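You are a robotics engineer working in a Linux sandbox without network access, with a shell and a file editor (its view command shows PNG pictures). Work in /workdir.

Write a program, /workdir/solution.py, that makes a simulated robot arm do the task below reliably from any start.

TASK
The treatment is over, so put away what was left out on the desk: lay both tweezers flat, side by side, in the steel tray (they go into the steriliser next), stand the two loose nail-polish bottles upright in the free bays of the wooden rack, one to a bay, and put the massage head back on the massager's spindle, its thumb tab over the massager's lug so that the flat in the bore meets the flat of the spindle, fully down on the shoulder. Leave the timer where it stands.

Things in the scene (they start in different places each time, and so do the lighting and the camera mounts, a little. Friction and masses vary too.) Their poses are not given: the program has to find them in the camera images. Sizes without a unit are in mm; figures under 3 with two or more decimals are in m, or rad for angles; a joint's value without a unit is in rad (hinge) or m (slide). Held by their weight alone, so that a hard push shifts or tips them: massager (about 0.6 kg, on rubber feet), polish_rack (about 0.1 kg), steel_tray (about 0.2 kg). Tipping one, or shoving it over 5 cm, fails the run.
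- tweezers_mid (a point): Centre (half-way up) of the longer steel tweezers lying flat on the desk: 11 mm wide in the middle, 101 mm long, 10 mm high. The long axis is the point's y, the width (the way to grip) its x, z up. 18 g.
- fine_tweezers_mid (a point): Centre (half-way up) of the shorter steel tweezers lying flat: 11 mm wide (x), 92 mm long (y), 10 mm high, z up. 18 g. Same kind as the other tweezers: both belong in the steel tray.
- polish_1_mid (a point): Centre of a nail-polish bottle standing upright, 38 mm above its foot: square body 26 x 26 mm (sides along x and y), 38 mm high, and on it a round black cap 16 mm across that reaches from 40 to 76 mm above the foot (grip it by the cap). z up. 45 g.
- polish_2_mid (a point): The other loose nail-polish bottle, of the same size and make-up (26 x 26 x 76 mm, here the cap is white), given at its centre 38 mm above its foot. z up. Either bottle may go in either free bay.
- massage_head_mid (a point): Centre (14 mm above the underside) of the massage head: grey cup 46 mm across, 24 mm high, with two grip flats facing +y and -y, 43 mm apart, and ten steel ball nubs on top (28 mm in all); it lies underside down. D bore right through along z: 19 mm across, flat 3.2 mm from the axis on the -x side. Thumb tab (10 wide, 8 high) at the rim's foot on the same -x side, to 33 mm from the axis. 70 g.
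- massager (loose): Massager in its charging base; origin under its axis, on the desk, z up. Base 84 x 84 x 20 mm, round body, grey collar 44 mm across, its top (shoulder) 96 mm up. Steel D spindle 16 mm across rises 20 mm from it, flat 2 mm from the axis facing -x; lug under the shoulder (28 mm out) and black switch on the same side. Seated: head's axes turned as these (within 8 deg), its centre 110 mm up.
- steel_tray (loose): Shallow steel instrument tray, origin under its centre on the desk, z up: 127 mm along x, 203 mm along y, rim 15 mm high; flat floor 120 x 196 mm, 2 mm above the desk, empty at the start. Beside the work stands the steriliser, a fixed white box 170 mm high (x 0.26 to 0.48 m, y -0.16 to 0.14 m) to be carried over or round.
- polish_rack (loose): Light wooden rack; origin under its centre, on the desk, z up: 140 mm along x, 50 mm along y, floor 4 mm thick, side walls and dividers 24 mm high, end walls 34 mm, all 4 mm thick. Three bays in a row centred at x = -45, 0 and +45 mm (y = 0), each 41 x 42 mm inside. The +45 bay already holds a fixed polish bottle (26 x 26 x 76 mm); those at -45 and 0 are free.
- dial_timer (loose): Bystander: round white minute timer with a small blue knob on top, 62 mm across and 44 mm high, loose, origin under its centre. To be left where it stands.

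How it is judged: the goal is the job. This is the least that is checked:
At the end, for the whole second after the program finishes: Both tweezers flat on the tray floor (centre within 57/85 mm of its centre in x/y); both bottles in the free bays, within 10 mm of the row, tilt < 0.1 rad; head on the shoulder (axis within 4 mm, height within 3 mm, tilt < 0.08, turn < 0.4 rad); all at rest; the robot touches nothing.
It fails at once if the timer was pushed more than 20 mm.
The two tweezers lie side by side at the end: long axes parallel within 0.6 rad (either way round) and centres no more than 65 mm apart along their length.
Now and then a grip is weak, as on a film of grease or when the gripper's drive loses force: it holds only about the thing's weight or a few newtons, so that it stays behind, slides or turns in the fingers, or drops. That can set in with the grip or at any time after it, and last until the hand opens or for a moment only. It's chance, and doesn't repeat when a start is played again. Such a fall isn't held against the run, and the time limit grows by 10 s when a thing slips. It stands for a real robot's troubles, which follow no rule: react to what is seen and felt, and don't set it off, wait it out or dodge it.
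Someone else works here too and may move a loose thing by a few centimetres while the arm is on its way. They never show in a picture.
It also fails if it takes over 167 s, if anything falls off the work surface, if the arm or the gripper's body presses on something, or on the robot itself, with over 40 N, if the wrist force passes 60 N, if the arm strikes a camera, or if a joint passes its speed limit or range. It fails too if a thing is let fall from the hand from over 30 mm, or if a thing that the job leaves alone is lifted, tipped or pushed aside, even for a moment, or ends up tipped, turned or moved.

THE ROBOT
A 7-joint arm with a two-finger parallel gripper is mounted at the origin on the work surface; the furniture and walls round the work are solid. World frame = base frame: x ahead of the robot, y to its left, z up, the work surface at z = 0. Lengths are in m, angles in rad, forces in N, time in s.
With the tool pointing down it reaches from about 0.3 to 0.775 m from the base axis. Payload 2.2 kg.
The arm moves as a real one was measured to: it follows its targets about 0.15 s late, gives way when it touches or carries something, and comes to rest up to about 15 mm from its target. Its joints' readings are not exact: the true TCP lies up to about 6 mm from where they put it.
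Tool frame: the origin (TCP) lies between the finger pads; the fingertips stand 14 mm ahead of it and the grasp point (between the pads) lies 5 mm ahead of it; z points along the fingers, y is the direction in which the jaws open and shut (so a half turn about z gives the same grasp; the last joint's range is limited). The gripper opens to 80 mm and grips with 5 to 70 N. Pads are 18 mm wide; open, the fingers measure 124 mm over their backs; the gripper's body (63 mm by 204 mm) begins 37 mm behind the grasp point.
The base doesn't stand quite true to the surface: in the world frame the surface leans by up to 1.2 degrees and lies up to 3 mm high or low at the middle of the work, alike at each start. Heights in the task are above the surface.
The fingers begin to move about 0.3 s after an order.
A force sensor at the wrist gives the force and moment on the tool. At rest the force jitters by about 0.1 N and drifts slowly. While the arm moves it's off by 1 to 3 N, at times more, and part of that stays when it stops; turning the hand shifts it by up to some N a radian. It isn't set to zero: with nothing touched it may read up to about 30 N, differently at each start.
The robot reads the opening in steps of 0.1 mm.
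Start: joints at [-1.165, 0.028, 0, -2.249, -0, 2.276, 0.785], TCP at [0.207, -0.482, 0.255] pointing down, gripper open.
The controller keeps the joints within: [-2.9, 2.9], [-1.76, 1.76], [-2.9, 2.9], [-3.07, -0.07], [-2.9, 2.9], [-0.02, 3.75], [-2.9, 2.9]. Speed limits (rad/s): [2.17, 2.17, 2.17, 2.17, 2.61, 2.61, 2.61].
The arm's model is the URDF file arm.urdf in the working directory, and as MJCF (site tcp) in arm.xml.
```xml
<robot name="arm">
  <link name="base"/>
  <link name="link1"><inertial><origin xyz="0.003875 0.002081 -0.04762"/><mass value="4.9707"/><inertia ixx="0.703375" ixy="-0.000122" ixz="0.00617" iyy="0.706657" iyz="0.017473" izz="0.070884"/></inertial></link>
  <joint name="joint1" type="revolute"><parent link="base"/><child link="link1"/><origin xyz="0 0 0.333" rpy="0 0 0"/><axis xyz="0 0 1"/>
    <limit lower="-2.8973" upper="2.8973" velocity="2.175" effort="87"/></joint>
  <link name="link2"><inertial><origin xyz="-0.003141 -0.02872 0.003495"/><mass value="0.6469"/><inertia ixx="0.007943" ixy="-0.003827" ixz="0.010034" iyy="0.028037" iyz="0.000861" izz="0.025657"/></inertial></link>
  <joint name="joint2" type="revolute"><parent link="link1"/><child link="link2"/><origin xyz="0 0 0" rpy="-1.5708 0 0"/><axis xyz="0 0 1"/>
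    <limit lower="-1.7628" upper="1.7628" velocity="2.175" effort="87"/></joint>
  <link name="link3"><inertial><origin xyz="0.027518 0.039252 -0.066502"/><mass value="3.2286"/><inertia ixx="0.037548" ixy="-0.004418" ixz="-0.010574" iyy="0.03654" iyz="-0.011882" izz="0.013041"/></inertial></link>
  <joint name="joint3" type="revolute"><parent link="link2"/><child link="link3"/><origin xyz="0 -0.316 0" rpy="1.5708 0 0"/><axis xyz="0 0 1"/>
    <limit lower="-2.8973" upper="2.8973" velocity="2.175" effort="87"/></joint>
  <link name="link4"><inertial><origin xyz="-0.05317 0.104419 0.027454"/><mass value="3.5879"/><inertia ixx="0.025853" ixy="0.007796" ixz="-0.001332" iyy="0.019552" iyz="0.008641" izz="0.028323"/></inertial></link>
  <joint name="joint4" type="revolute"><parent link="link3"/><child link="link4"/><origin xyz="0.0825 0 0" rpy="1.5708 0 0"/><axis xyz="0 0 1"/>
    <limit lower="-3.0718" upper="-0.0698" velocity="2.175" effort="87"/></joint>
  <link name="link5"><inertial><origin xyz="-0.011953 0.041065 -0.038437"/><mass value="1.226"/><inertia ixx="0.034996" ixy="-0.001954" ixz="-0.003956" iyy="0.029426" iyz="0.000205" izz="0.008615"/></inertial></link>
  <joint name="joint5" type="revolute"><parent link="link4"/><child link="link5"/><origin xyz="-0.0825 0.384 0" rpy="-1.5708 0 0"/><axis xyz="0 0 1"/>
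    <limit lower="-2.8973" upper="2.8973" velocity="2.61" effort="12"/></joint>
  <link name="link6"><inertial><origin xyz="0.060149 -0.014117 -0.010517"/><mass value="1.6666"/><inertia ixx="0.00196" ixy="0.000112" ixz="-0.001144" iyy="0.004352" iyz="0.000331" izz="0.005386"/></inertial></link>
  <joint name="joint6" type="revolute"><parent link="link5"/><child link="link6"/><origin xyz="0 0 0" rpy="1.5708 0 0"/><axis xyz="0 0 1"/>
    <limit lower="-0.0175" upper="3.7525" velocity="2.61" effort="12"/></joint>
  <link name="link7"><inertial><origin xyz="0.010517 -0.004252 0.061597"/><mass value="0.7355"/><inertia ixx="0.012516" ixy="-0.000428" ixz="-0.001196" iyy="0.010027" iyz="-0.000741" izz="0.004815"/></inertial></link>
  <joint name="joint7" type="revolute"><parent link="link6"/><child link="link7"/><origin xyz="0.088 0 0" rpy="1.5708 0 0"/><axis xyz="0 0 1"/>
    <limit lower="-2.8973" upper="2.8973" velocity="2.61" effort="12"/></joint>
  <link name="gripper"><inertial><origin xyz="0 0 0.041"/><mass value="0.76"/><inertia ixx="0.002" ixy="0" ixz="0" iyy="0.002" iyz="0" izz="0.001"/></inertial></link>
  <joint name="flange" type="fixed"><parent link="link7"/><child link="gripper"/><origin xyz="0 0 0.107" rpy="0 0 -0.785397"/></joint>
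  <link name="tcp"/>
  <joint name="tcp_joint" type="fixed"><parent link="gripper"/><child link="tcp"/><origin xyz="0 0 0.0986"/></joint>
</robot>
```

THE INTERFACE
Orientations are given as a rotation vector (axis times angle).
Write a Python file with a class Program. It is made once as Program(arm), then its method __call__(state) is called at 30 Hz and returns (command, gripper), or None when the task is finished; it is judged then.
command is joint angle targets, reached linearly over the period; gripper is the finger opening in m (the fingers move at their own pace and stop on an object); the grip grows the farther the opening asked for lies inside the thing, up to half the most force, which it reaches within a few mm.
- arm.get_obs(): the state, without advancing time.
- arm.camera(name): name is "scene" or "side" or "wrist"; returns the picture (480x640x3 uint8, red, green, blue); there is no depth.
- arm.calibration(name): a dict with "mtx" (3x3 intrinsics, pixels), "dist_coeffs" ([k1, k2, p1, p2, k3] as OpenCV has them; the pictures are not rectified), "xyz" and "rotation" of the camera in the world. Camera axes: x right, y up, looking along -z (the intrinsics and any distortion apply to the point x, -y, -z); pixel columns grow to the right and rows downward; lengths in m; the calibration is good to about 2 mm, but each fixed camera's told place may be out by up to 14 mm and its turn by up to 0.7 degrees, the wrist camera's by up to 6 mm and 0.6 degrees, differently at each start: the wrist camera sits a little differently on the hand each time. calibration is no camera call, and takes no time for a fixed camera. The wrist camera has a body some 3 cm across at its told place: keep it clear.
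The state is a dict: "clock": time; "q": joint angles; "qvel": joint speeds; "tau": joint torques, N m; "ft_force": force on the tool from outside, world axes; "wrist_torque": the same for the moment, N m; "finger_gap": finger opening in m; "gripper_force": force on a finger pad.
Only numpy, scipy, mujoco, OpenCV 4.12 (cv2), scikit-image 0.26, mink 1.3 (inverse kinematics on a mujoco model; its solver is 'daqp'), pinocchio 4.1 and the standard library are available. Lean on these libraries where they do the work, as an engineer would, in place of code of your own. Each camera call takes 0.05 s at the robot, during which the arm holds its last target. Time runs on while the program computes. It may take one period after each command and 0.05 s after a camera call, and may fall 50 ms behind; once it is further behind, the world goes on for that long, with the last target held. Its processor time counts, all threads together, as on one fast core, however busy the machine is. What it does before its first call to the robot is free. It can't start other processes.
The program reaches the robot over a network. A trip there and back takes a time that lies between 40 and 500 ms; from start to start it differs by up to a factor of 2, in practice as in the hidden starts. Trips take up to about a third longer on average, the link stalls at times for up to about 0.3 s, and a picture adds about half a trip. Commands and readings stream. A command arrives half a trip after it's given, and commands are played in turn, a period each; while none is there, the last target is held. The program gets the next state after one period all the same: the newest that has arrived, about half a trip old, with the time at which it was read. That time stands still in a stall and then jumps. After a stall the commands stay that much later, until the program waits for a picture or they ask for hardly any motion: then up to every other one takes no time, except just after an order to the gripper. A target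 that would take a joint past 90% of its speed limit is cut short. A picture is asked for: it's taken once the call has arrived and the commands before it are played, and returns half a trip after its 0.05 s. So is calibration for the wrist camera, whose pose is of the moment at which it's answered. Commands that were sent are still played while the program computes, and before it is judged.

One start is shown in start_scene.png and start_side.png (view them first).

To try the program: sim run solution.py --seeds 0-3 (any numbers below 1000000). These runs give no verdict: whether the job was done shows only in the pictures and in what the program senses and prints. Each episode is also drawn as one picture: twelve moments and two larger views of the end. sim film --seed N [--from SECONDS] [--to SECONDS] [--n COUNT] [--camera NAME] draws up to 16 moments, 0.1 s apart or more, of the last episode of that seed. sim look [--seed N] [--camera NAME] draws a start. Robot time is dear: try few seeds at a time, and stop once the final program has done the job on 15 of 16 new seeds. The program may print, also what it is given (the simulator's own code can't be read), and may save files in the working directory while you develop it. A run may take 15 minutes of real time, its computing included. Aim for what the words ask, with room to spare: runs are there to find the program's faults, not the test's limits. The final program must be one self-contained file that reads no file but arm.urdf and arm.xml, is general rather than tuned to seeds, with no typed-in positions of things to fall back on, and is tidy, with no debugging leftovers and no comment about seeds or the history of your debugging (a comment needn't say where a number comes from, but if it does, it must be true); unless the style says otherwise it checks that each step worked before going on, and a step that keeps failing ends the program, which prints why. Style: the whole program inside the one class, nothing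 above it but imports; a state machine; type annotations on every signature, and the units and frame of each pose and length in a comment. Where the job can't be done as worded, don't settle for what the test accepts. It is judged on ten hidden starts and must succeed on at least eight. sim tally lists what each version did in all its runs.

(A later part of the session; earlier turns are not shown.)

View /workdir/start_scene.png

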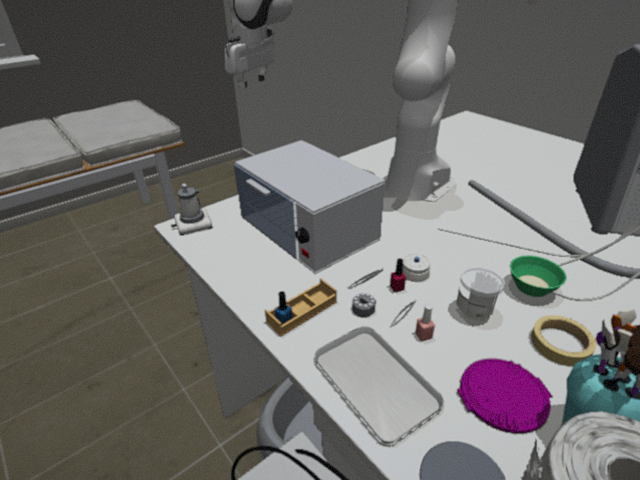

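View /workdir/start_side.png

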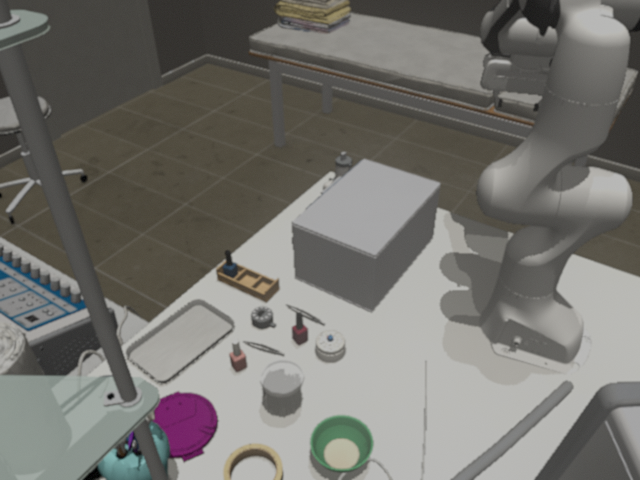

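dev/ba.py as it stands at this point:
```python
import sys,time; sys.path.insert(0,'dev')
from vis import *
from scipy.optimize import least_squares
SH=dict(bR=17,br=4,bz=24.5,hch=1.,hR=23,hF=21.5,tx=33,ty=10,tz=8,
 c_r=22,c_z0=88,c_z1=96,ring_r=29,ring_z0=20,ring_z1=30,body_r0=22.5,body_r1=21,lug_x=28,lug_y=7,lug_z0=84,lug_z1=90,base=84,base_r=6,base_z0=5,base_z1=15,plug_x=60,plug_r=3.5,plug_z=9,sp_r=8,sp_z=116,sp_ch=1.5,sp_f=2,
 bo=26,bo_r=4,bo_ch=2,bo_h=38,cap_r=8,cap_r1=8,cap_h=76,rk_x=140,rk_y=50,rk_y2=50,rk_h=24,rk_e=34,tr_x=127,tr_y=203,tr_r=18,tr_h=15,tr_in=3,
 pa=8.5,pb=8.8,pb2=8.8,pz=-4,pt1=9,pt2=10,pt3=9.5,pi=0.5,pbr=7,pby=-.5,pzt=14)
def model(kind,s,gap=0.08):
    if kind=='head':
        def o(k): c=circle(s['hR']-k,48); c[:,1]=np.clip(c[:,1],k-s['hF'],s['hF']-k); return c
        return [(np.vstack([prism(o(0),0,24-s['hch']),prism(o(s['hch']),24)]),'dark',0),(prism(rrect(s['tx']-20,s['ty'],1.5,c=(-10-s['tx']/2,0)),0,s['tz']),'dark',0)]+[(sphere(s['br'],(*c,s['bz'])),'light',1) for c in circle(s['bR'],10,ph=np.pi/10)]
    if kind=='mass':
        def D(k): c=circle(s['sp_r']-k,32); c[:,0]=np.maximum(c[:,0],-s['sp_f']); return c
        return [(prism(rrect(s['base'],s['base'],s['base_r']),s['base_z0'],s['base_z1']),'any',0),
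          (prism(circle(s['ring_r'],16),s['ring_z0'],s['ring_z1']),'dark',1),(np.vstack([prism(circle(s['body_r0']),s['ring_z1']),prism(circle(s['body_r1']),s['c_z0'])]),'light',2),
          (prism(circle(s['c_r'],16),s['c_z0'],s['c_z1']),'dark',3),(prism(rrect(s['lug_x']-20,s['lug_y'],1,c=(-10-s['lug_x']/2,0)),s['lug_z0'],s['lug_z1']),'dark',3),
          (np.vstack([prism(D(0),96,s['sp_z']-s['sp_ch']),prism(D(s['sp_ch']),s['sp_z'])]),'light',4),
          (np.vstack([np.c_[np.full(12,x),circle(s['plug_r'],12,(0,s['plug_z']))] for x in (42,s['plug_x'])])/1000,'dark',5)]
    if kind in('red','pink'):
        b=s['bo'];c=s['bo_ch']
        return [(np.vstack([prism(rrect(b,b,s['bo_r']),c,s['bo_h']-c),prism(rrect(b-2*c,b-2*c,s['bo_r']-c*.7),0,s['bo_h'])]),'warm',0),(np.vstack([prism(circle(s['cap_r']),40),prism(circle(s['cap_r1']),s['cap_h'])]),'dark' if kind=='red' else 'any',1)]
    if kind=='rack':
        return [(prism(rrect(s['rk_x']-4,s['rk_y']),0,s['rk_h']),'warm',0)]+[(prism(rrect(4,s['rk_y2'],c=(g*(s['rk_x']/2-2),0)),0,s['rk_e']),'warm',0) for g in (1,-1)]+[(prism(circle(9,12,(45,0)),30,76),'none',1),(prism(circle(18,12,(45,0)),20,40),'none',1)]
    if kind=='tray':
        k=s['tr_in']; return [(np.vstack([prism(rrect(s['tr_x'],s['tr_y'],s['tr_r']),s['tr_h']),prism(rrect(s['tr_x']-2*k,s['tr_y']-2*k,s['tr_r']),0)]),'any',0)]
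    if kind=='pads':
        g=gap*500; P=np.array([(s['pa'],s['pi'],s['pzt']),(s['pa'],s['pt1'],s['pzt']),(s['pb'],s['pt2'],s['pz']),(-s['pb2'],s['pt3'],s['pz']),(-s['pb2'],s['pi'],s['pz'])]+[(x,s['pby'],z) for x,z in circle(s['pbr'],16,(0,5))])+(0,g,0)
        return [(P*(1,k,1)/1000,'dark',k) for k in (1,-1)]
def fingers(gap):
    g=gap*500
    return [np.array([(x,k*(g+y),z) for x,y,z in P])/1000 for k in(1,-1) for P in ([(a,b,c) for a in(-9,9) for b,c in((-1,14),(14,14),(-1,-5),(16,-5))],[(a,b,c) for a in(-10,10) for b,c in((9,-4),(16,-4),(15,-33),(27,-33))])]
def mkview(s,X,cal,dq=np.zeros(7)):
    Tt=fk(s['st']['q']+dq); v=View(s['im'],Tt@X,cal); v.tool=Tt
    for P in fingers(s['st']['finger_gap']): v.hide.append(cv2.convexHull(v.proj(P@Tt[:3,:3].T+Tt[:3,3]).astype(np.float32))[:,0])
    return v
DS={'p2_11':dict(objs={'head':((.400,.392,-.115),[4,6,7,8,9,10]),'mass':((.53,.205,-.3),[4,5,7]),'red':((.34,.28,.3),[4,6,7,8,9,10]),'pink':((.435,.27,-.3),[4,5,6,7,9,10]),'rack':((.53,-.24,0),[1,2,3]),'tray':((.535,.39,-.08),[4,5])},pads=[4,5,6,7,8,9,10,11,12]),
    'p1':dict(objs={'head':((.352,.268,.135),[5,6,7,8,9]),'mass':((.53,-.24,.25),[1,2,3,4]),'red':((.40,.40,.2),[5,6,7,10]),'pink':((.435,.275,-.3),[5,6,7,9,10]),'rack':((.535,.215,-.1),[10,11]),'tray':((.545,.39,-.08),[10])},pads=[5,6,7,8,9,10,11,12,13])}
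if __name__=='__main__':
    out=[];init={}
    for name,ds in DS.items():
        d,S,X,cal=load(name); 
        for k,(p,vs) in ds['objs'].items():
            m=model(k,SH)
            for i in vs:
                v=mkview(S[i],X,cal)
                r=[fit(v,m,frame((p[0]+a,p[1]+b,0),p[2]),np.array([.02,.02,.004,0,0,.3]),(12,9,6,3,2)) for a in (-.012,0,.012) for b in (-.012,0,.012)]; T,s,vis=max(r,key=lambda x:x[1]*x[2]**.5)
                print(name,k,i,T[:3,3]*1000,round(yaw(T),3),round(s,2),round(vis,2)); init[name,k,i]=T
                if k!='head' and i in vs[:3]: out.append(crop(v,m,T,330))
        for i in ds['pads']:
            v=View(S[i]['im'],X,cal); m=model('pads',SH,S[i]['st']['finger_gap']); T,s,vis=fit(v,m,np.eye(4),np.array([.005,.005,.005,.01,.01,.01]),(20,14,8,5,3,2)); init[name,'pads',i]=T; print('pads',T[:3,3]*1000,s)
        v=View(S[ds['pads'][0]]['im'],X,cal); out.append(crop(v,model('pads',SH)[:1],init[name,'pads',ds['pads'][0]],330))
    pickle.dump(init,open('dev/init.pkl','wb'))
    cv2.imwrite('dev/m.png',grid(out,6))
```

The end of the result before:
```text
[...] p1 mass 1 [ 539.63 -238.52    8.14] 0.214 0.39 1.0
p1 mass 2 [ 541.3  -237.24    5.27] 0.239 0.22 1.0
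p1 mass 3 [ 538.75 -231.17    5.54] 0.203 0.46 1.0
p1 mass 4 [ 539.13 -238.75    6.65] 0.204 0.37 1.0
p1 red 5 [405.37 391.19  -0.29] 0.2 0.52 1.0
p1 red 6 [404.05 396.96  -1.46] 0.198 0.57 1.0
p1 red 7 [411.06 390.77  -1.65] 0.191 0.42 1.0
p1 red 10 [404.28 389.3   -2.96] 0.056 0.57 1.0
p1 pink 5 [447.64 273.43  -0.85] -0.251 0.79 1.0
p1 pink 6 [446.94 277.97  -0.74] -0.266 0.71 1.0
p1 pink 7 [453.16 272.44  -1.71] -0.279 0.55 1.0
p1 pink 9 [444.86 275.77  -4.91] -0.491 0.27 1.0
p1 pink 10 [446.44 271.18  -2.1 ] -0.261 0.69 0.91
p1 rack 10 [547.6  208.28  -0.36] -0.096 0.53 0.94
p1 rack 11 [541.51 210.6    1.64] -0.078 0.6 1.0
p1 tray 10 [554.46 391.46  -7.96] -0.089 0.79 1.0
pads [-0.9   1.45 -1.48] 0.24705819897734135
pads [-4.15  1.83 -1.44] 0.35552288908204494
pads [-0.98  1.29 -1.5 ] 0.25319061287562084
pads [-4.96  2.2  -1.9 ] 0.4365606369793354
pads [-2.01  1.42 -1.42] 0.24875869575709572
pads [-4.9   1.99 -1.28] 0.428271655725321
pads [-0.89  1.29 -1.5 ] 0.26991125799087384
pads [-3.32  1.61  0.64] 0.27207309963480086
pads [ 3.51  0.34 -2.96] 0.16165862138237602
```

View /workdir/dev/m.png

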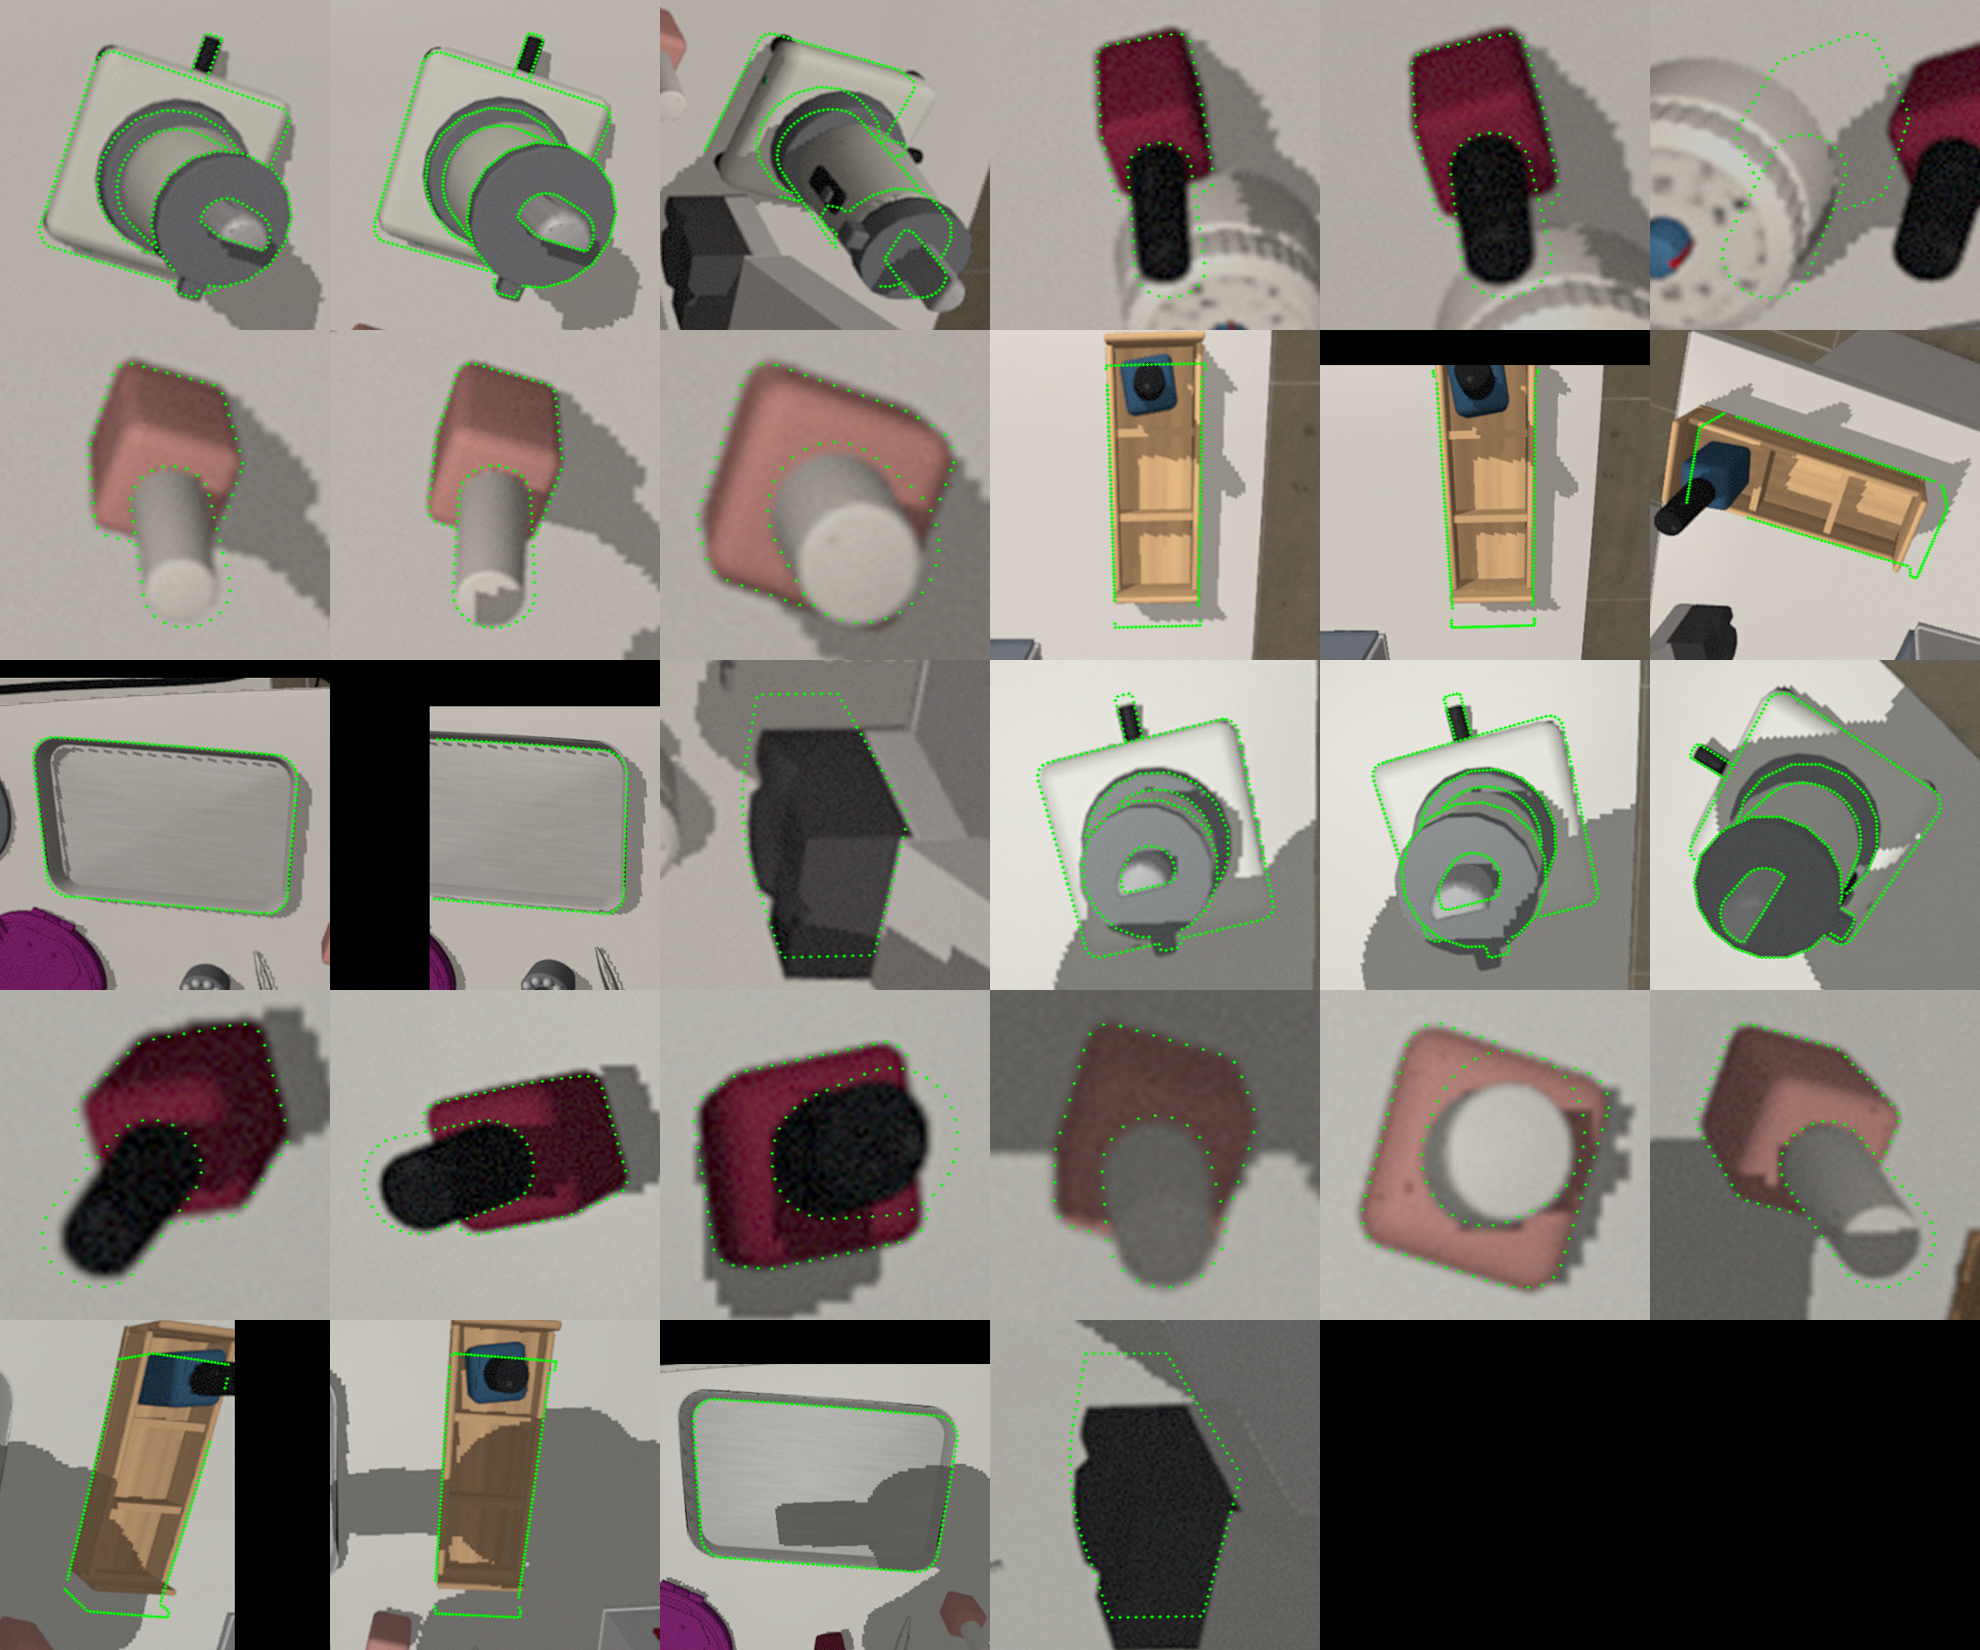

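```bash
cd /workdir && cat > dev/ba2.py <<'E'
import sys,time; sys.path.insert(0,'dev')
from ba import *
from scipy.sparse import lil_matrix
SH.update(cap_r=7.3,cap_r1=6.5,body_r0=21.5,body_r1=20.5,lug_x=29,plug_x=57)
data={n:load(n) for n in DS}
init=pickle.load(open('dev/init.pkl','rb'))
OBJ0={('p2_11','head'):(.401,.391,-.115),('p2_11','mass'):(.549,.211,-.285),('p2_11','red'):(.357,.268,.3),('p2_11','pink'):(.453,.268,-.3),('p2_11','rack'):(.562,-.24,.03),('p2_11','tray'):(.552,.405,-.088),
('p1','head'):(.356,.271,.14),('p1','mass'):(.542,-.235,.21),('p1','red'):(.409,.396,.2),('p1','pink'):(.451,.277,-.27),('p1','rack'):(.563,.21,-.09),('p1','tray'):(.555,.402,-.088)}
P={};SG={}
for k,v in SH.items(): P[k]=v; SG[k]=1.5
for k in ('c_z1','pzt','sp_z','sp_f','hF'): SG[k]=1e-3
for k in ('hR','c_r','cap_h','bo_h','rk_x','rk_h','rk_e','tr_h'): SG[k]=.2
for n in DS:
    for i in range(6): P[n,'X',i]=0; SG[n,'X',i]=4 if i<3 else 7
    for k in DS[n]['objs']:
        for i in range(3): P[n,k,i]=OBJ0[n,k][i]*1000; SG[n,k,i]=100
for j in range(7): P['q',j]=0; SG['q',j]=5 if 0<j<6 else 1e-3
P['q',6]=0; SG['q',6]=10
for i in range(3): P['pl',i]=0; SG['pl',i]=20
P['f']=0;SG['f']=3; P['k']=0;SG['k']=5; P['cx']=0; SG['cx']=1; P['cy']=0; SG['cy']=1
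P0=dict(P); keys=list(P)
def plane(P):
    T=frame((0.45,0.1,P['pl',0]/1000),rv=(P['pl',2]/1000,-P['pl',1]/1000,0))@frame((-.45,-.1,0)); return T
def Xof(P,n):
    X=data[n][2].copy(); x=np.array([P[n,'X',i] for i in range(6)])/1000; X[:3,3]+=x[:3]; X[:3,:3]=cv2.Rodrigues(x[3:])[0]@X[:3,:3]; return X
VC={}
def setup(P,n,k,i):
    d,S,_,cal=data[n]; dq=np.array([P['q',j] for j in range(7)])/1000
    if (n,i) not in VC: VC[n,i]=mkview(S[i],data[n][2],cal)
    v=VC[n,i]; Tt=fk(S[i]['st']['q']+dq); v.T=Tt@Xof(P,n); v.tool=Tt; v.f=cal['mtx'][0,0]*(1+P['f']/1000); v.k=cal['dist_coeffs'][0]+P['k']/1000; v.c=cal['mtx'][:2,2]+(P['cx'],P['cy'])
    T=Tt if k=='pads' else plane(P)@frame((P[n,k,0]/1000,P[n,k,1]/1000,0),P[n,k,2]/1000)
    return v,model(k,P,S[i]['st']['finger_gap']),T
def assoc(P,items,r,pre=None):
    O=[]
    for n,k,i in items:
        v,m,T=setup(P,n,k,i); hide=v.hide
        if k=='pads': v.hide=[]
        else: v.hide=[cv2.convexHull(v.proj(Q@v.tool[:3,:3].T+v.tool[:3,3]).astype(np.float32))[:,0] for Q in fingers(data[n][1][i]['st']['finger_gap'])]
        if pre is not None:
            T,s,vis=max([fit(v,m,frame((a,b,0))@T,np.array([.02,.02,.004,0,0,.1]),(8,6,4,3,2)) for a in (-pre,0,pre) for b in(-pre,0,pre)],key=lambda x:x[1])
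        _,uv,nn,ink,kk,vis=outline(v,m,T,4); dd,s=edges(v,uv,nn,ink,r); g=s>.5; O.append((n,k,i,(uv+dd[:,None]*nn)[g],kk[g]))
    return O
def res1(P,o):
    n,k,i,uv,kk=o; v,m,T=setup(P,n,k,i); r=np.zeros(len(uv))
    for j in np.unique(kk):
        u=v.proj(m[j][0]@T[:3,:3].T+T[:3,3]); h=u[cv2.convexHull(u.astype(np.float32),returnPoints=False)[:,0]]
        e=np.roll(h,-1,0)-h; nn=np.c_[e[:,1],-e[:,0]]/(np.hypot(*e.T)[:,None]+1e-12); r[kk==j]=(uv[kk==j]@nn.T-(nn*h).sum(1)).max(1)
    return r
def touch(P):
    dq=np.array([P['q',j] for j in range(7)])/1000; Ti=np.linalg.inv(plane(P))
    return np.array([((Ti@fk(q+dq))[2,3]*1000-14-z)/0.05 for q,z in zip(data['p2_11'][0]['touches'],(2,0))])
USE={'head':'bR br bz hch hR hF tx ty tz','mass':'c_r c_z0 c_z1 ring_r ring_z0 ring_z1 body_r0 body_r1 lug_x lug_y lug_z0 lug_z1 base base_r base_z0 base_z1 plug_x plug_r plug_z sp_r sp_z sp_ch sp_f','red':'bo bo_r bo_ch bo_h cap_r cap_r1 cap_h','rack':'rk_x rk_y rk_y2 rk_h rk_e','tray':'tr_x tr_y tr_r tr_h tr_in','pads':'pa pb pb2 pz pt1 pt2 pt3 pi pbr pby pzt'}; USE['pink']=USE['red']
def solve(P,O,c,its=3):
    for it in range(its):
        H=np.diag([1/SG[k]**2 for k in keys]); b=np.array([(P0[k]-P[k])/SG[k]**2 for k in keys]); allr=[]
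        for o in O+[None]:
            f=(lambda P:res1(P,o)) if o else touch; r=f(P)
            ks=[k for k in keys if (isinstance(k,tuple) and (k[0] in('q','pl') or (o and k[0]==o[0] and k[1] in('X',o[1])))) or (o and k in USE[o[1]].split()+['f','k','cx','cy'])]
            J=np.array([(f({**P,k:P[k]+.02})-r)/.02 for k in ks]).T; w=1/(1+(r/c)**2)**2 if o else np.ones(len(r)); ix=[keys.index(k) for k in ks]
            H[np.ix_(ix,ix)]+=J.T*w@J; b[ix]-=J.T@(w*r); allr.append(r)
        dx=np.linalg.solve(H,b); P={k:P[k]+d for k,d in zip(keys,dx)}
    print('med',np.median(np.abs(np.concatenate(allr))),'touch',touch(P)*.05); return P,np.sqrt(np.diag(np.linalg.inv(H)))
if __name__=='__main__':
    A=[(n,k,i) for n in DS for k,(p,vs) in DS[n]['objs'].items() for i in vs]; B=[a for a in A if a[1] in('head','red','pink')]; PD=[(n,'pads',i) for n in DS for i in DS[n]['pads']]
    P,_=solve(P,assoc(P,B,2,.008),5,4); P,_=solve(P,assoc(P,B,4),1.5)
    P,_=solve(P,assoc(P,A,2,.005),3); P,_=solve(P,assoc(P,A,4),1)
    P,_=solve(P,assoc(P,A,3)+assoc(P,PD,12),3,3)
    for r in (5,3,2): P,sd=solve(P,assoc(P,A+PD,r),r*.35)
    print(', '.join(f'{k}={P[k]:.2f}±{s:.2f}' for k,s in zip(keys,sd)))
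    pickle.dump(P,open('dev/P.pkl','wb'))
    out=[]
    for n,k,i in A+PD:
        vs=DS[n]['pads'] if k=='pads' else DS[n]['objs'][k][1]
        if i in (vs[0],vs[-1]) or k=='mass' and i in(2,3,5):
            v,m,T=setup(P,n,k,i)
            if k=='pads': m=m[:1]; v.hide=[]
            out.append(crop(v,m,T,330))
    cv2.imwrite('dev/m.png',grid(out,6))
E
time OMP_NUM_THREADS=1 python dev/ba2.py
```

View /workdir/dev/m.png

```text
med 0.4996861738096072 touch [-0.01  0.01]
med 0.37029434654647275 touch [-0.  0.]
med 0.3901590555489989 touch [ 0.02 -0.03]
med 0.33360737358327697 touch [ 0.02 -0.02]
med 0.4187614411778213 touch [0.05 0.02]
med 0.35153541961138046 touch [0.04 0.  ]
med 0.2934555197780355 touch [ 0.02 -0.01]
med 0.257792935753665 touch [ 0.02 -0.01]
bR=16.55±0.04, br=3.87±0.03, bz=23.79±0.14, hch=3.00±0.20, hR=22.92±0.05, hF=21.50±0.00, tx=32.72±0.19, ty=9.18±0.33, tz=6.16±0.45, c_r=21.92±0.04, c_z0=87.97±0.33, c_z1=96.00±0.00, ring_r=30.97±0.07, ring_z0=20.42±0.35, ring_z1=28.75±0.64, body_r0=21.05±0.14, body_r1=23.49±0.21, lug_x=28.39±0.15, lug_y=7.61±0.26, lug_z0=86.81±0.43, lug_z1=93.38±0.42, base=84.97±0.14, base_r=8.44±0.38, base_z0=6.82±0.37, base_z1=12.68±0.36, plug_x=55.67±0.16, plug_r=3.87±0.08, plug_z=9.44±0.43, sp_r=7.77±0.08, sp_z=116.00±0.00, sp_ch=1.48±0.29, sp_f=2.00±0.00, bo=25.15±0.09, bo_r=4.11±0.21, bo_ch=3.42±0.21, bo_h=38.00±0.18, cap_r=7.75±0.04, cap_r1=6.16±0.05, cap_h=75.69±0.18, rk_x=139.60±0.13, rk_y=49.46±0.09, rk_y2=48.11±0.30, rk_h=23.84±0.15, rk_e=33.76±0.16, tr_x=124.94±0.20, tr_y=201.94±0.27, tr_r=18.57±0.57, tr_h=14.98±0.20, tr_in=3.00±1.50, pa=6.45±0.09, pb=10.81±0.15, pb2=8.44±0.13, pz=-3.72±0.10, pt1=10.56±0.07, pt2=7.94±0.06, pt3=7.92±0.05, pi=-0.13±0.05, pbr=8.07±0.24, pby=-0.75±0.08, pzt=14.00±0.00, ('p2_11', 'X', 0)=5.79±0.13, ('p2_11', 'X', 1)=-0.54±0.07, ('p2_11', 'X', 2)=0.52±0.16, ('p2_11', 'X', 3)=5.84±0.76, ('p2_11', 'X', 4)=0.57±1.09, ('p2_11', 'X', 5)=-0.01±0.82, ('p2_11', 'head', 0)=396.86±0.45, ('p2_11',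 'head', 1)=393.02±0.37, ('p2_11', 'head', 2)=-141.73±3.45, ('p2_11', 'mass', 0)=543.56±0.36, ('p2_11', 'mass', 1)=213.75±0.43, ('p2_11', 'mass', 2)=-291.41±2.38, ('p2_11', 'red', 0)=351.24±0.35, ('p2_11', 'red', 1)=272.67±0.33, ('p2_11', 'red', 2)=289.48±11.16, ('p2_11', 'pink', 0)=447.74±0.36, ('p2_11', 'pink', 1)=269.22±0.37, ('p2_11', 'pink', 2)=-330.66±9.15, ('p2_11', 'rack', 0)=564.82±0.36, ('p2_11', 'rack', 1)=-234.16±0.47, ('p2_11', 'rack', 2)=7.18±1.49, ('p2_11', 'tray', 0)=549.04±0.51, ('p2_11', 'tray', 1)=407.87±0.49, ('p2_11', 'tray', 2)=-111.05±1.97, ('p1', 'X', 0)=4.00±0.13, ('p1', 'X', 1)=-2.78±0.07, ('p1', 'X', 2)=4.17±0.16, ('p1', 'X', 3)=-11.20±0.76, ('p1', 'X', 4)=-0.10±1.11, ('p1', 'X', 5)=1.11±0.81, ('p1', 'head', 0)=350.00±0.35, ('p1', 'head', 1)=274.05±0.33, ('p1', 'head', 2)=120.24±3.06, ('p1', 'mass', 0)=544.25±0.35, ('p1', 'mass', 1)=-229.53±0.44, ('p1', 'mass', 2)=188.52±2.28, ('p1', 'red', 0)=405.60±0.45, ('p1', 'red', 1)=395.20±0.37, ('p1', 'red', 2)=168.83±16.77, ('p1', 'pink', 0)=444.21±0.37, ('p1', 'pink', 1)=278.46±0.38, ('p1', 'pink', 2)=-286.50±9.16, ('p1', 'rack', 0)=556.58±0.36, ('p1', 'rack', 1)=213.43±0.46, ('p1', 'rack', 2)=-98.22±1.77, ('p1', 'tray', 0)=553.17±0.46, ('p1', 'tray', 1)=399.87±0.49, ('p1', 'tray', 2)=-113.13±2.50, ('q', 0)=0.00±0.00, ('q', 1)=7.00±1.23, ('q', 2)=2.96±0.64, ('q', 3)=4.11±1.03, ('q', 4)=20.50±0.29, ('q', 5)=-10.66±0.59, ('q', 6)=10.46±0.84, ('pl', 0)=-3.01±0.47, ('pl', 1)=16.57±0.96, ('pl', 2)=-1.02±0.26, f=-0.33±0.95, k=0.30±0.99, cx=1.17±0.33, cy=0.70±0.47

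real	0m46.538s
user	0m46.266s
sys	0m0.196s
```

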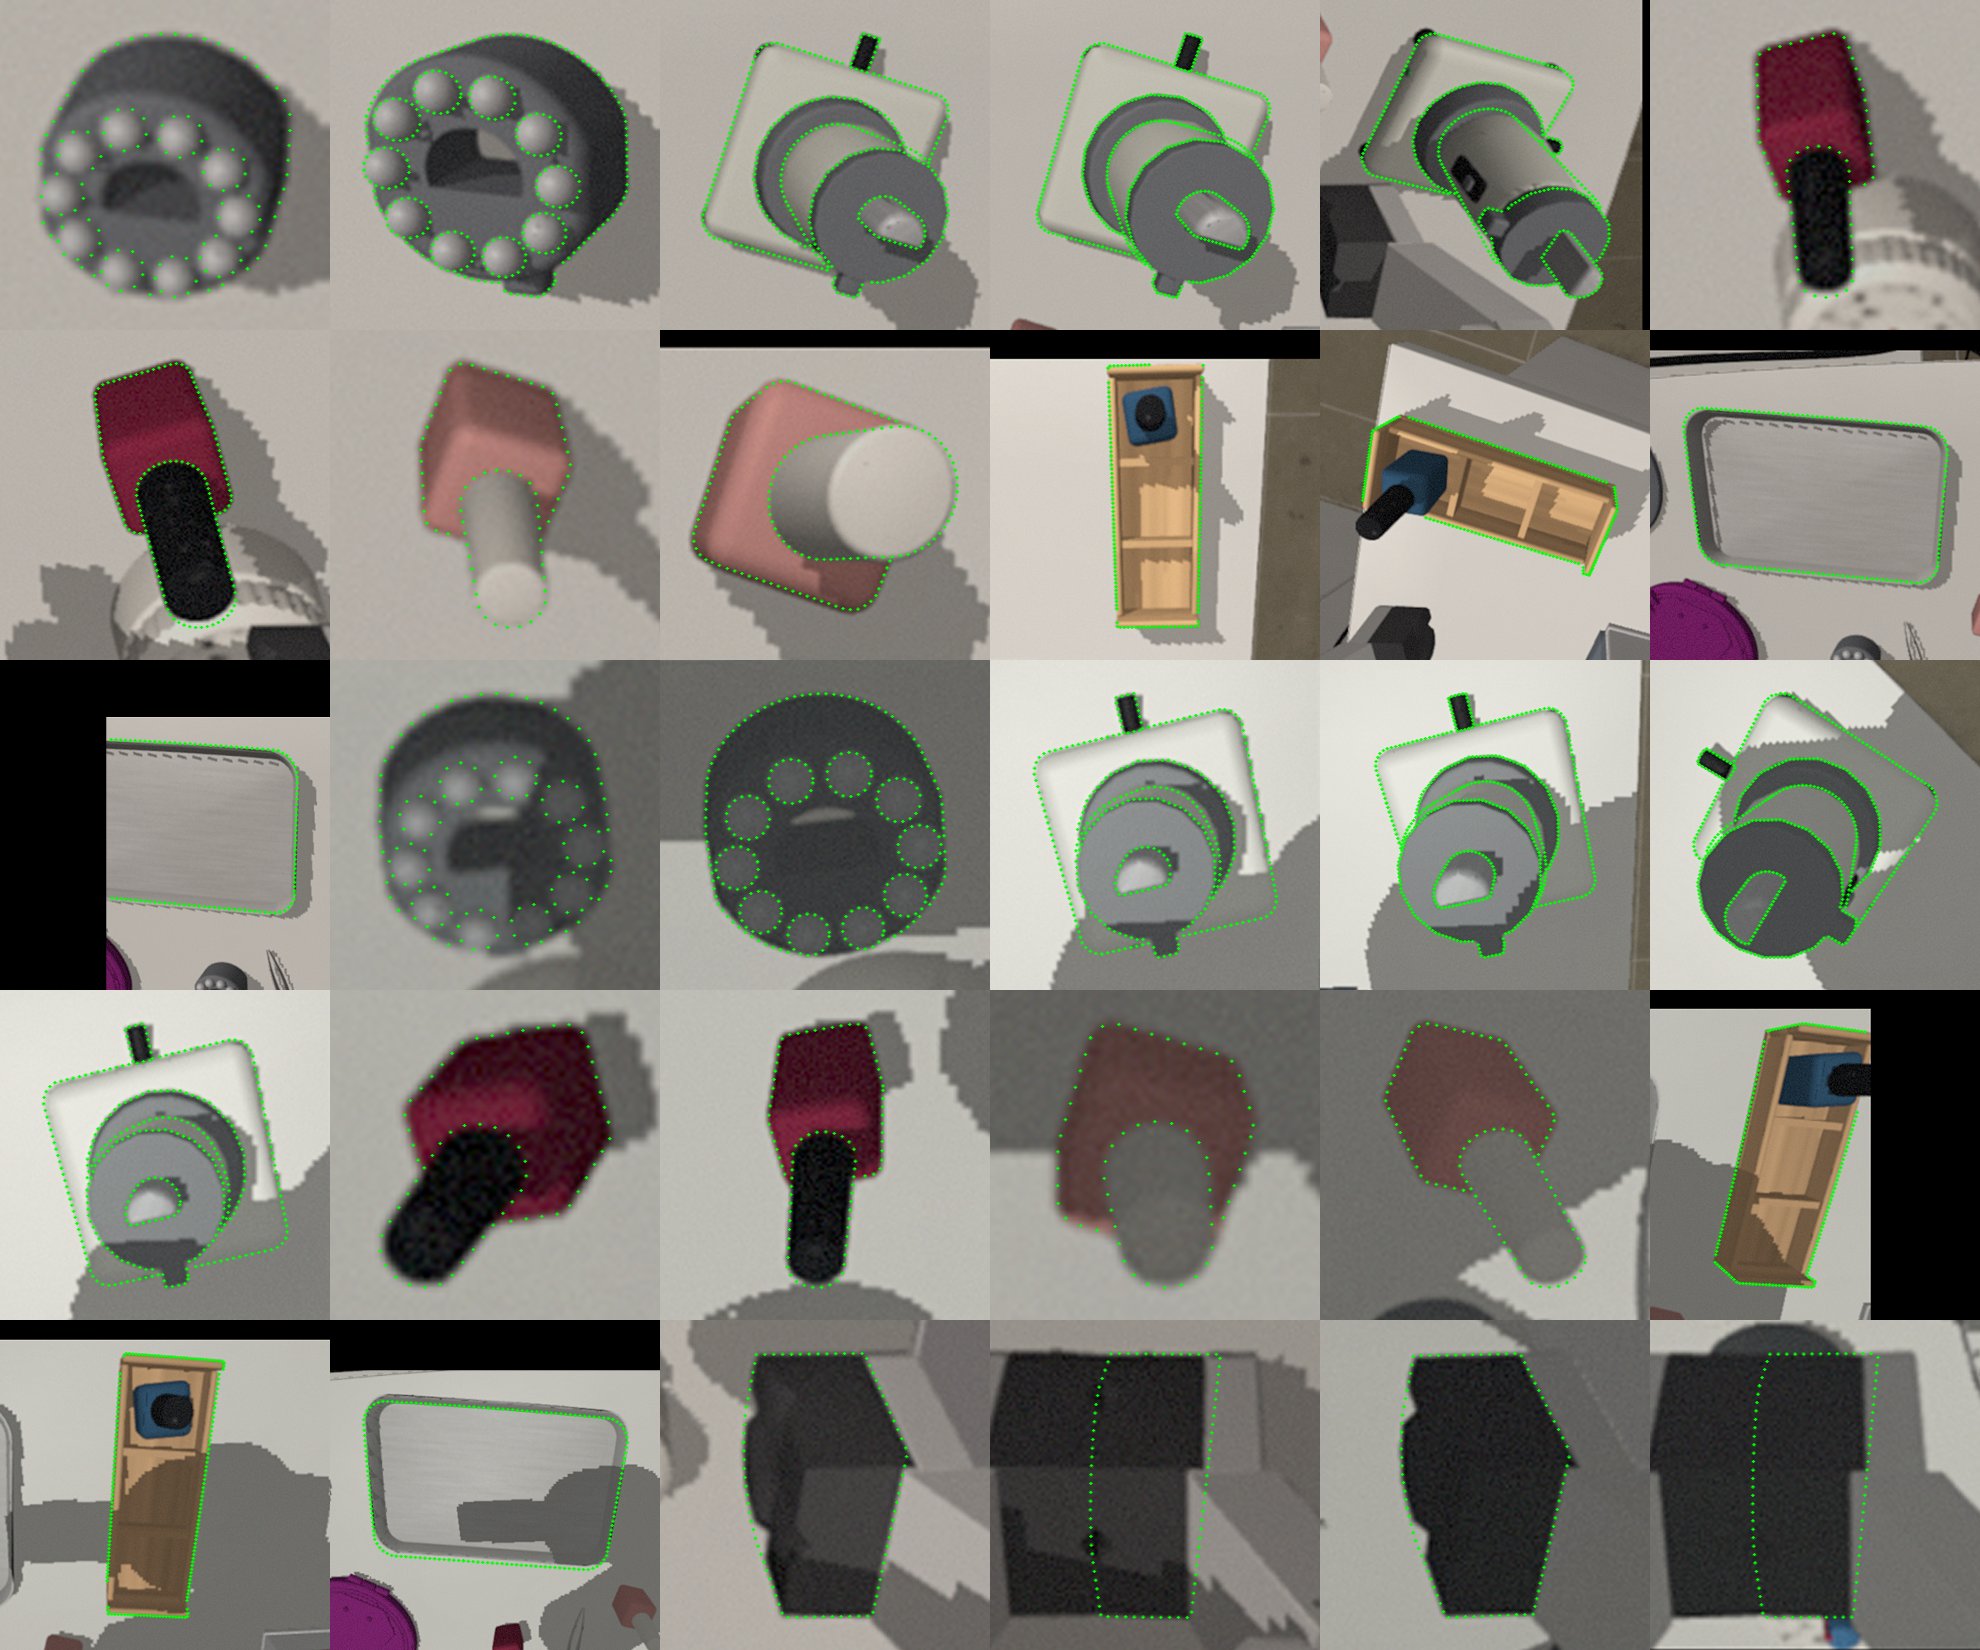

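```bash
cd /workdir && cat > dev/c3.py <<'E'
import sys; sys.path.insert(0,'dev')
from ba2 import *
P=pickle.load(open('dev/P.pkl','rb'))
# measure outer edges of the pads at fixed rows, for each opening
for n,idx in (('p1',(9,11,12,13)),('p2_11',(10,11,12))):
    d,S,X0,cal=data[n]; X=Xof(P,n); print(n,'told',X0[:3,3]*1000,'ba',X[:3,3]*1000)
    for i in idx:
        v=View(S[i]['im'],X,cal); g=S[i]['st']['finger_gap']; o=[]
        for row in (382,400,425,450):
            r=v.grey[row-1:row+2].mean(0); dr=np.gradient(r); e=[]
            for sg in (-1,1):
                pt=np.array([9,sg*(g*500+8.5),5])/1000 if row<410 else np.array([0,sg*(g*500+8),-4])/1000
                u=int(v.proj(pt)[0]); w=sg*dr[u-14:u+15]; j=np.argmax(w[1:-1])+1; e.append(u-14+j+0.5*(w[j-1]-w[j+1])/(w[j-1]-2*w[j]+w[j+1]))
            x0=(np.c_[e,[row]*2]-v.c)/v.f; x=x0
            for _ in range(6): x=x0/(1+v.k*(x*x).sum(-1,keepdims=True))
            o+= [x[1,0]-x[0,0],x[:,0].mean(),x[0,1]]
        print(g,np.array(o)*100)
E
python dev/c3.py
```

```text
p1 told [ 77.93  10.2  -80.15] ba [ 81.93   7.42 -75.98]
0.080036 [ 94.33  -7.97  36.81 100.33  -8.36  41.59 100.92  -8.76  48.17  97.84  -8.46  54.74]
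0.080036 [ 99.13 -10.36  36.95 100.33  -8.37  41.59 100.97  -8.77  48.17  97.83  -8.46  54.74]
0.040018 [55.63 -7.87 36.38 59.09 -8.3  41.04 58.88 -8.64 47.51 57.01 -8.36 54.02]
0.000428 [17.79 -7.81 36.15 18.83 -8.24 40.73 16.93 -8.6  47.14 16.46 -8.31 53.63]
p2_11 told [ 77.95  10.22 -80.19] ba [ 83.74   9.68 -79.67]
0.080036 [92.08 -8.7  36.8  98.02 -9.39 41.58 95.81 -8.89 48.08 92.8  -8.63 54.64]
0.000428 [17.5  -8.46 36.15 18.6  -9.12 40.74 16.07 -9.25 47.15 17.14 -8.16 53.63]
0.000428 [17.51 -8.47 36.15 18.61 -9.12 40.74 16.04 -9.23 47.14 18.44 -7.51 53.63]
```

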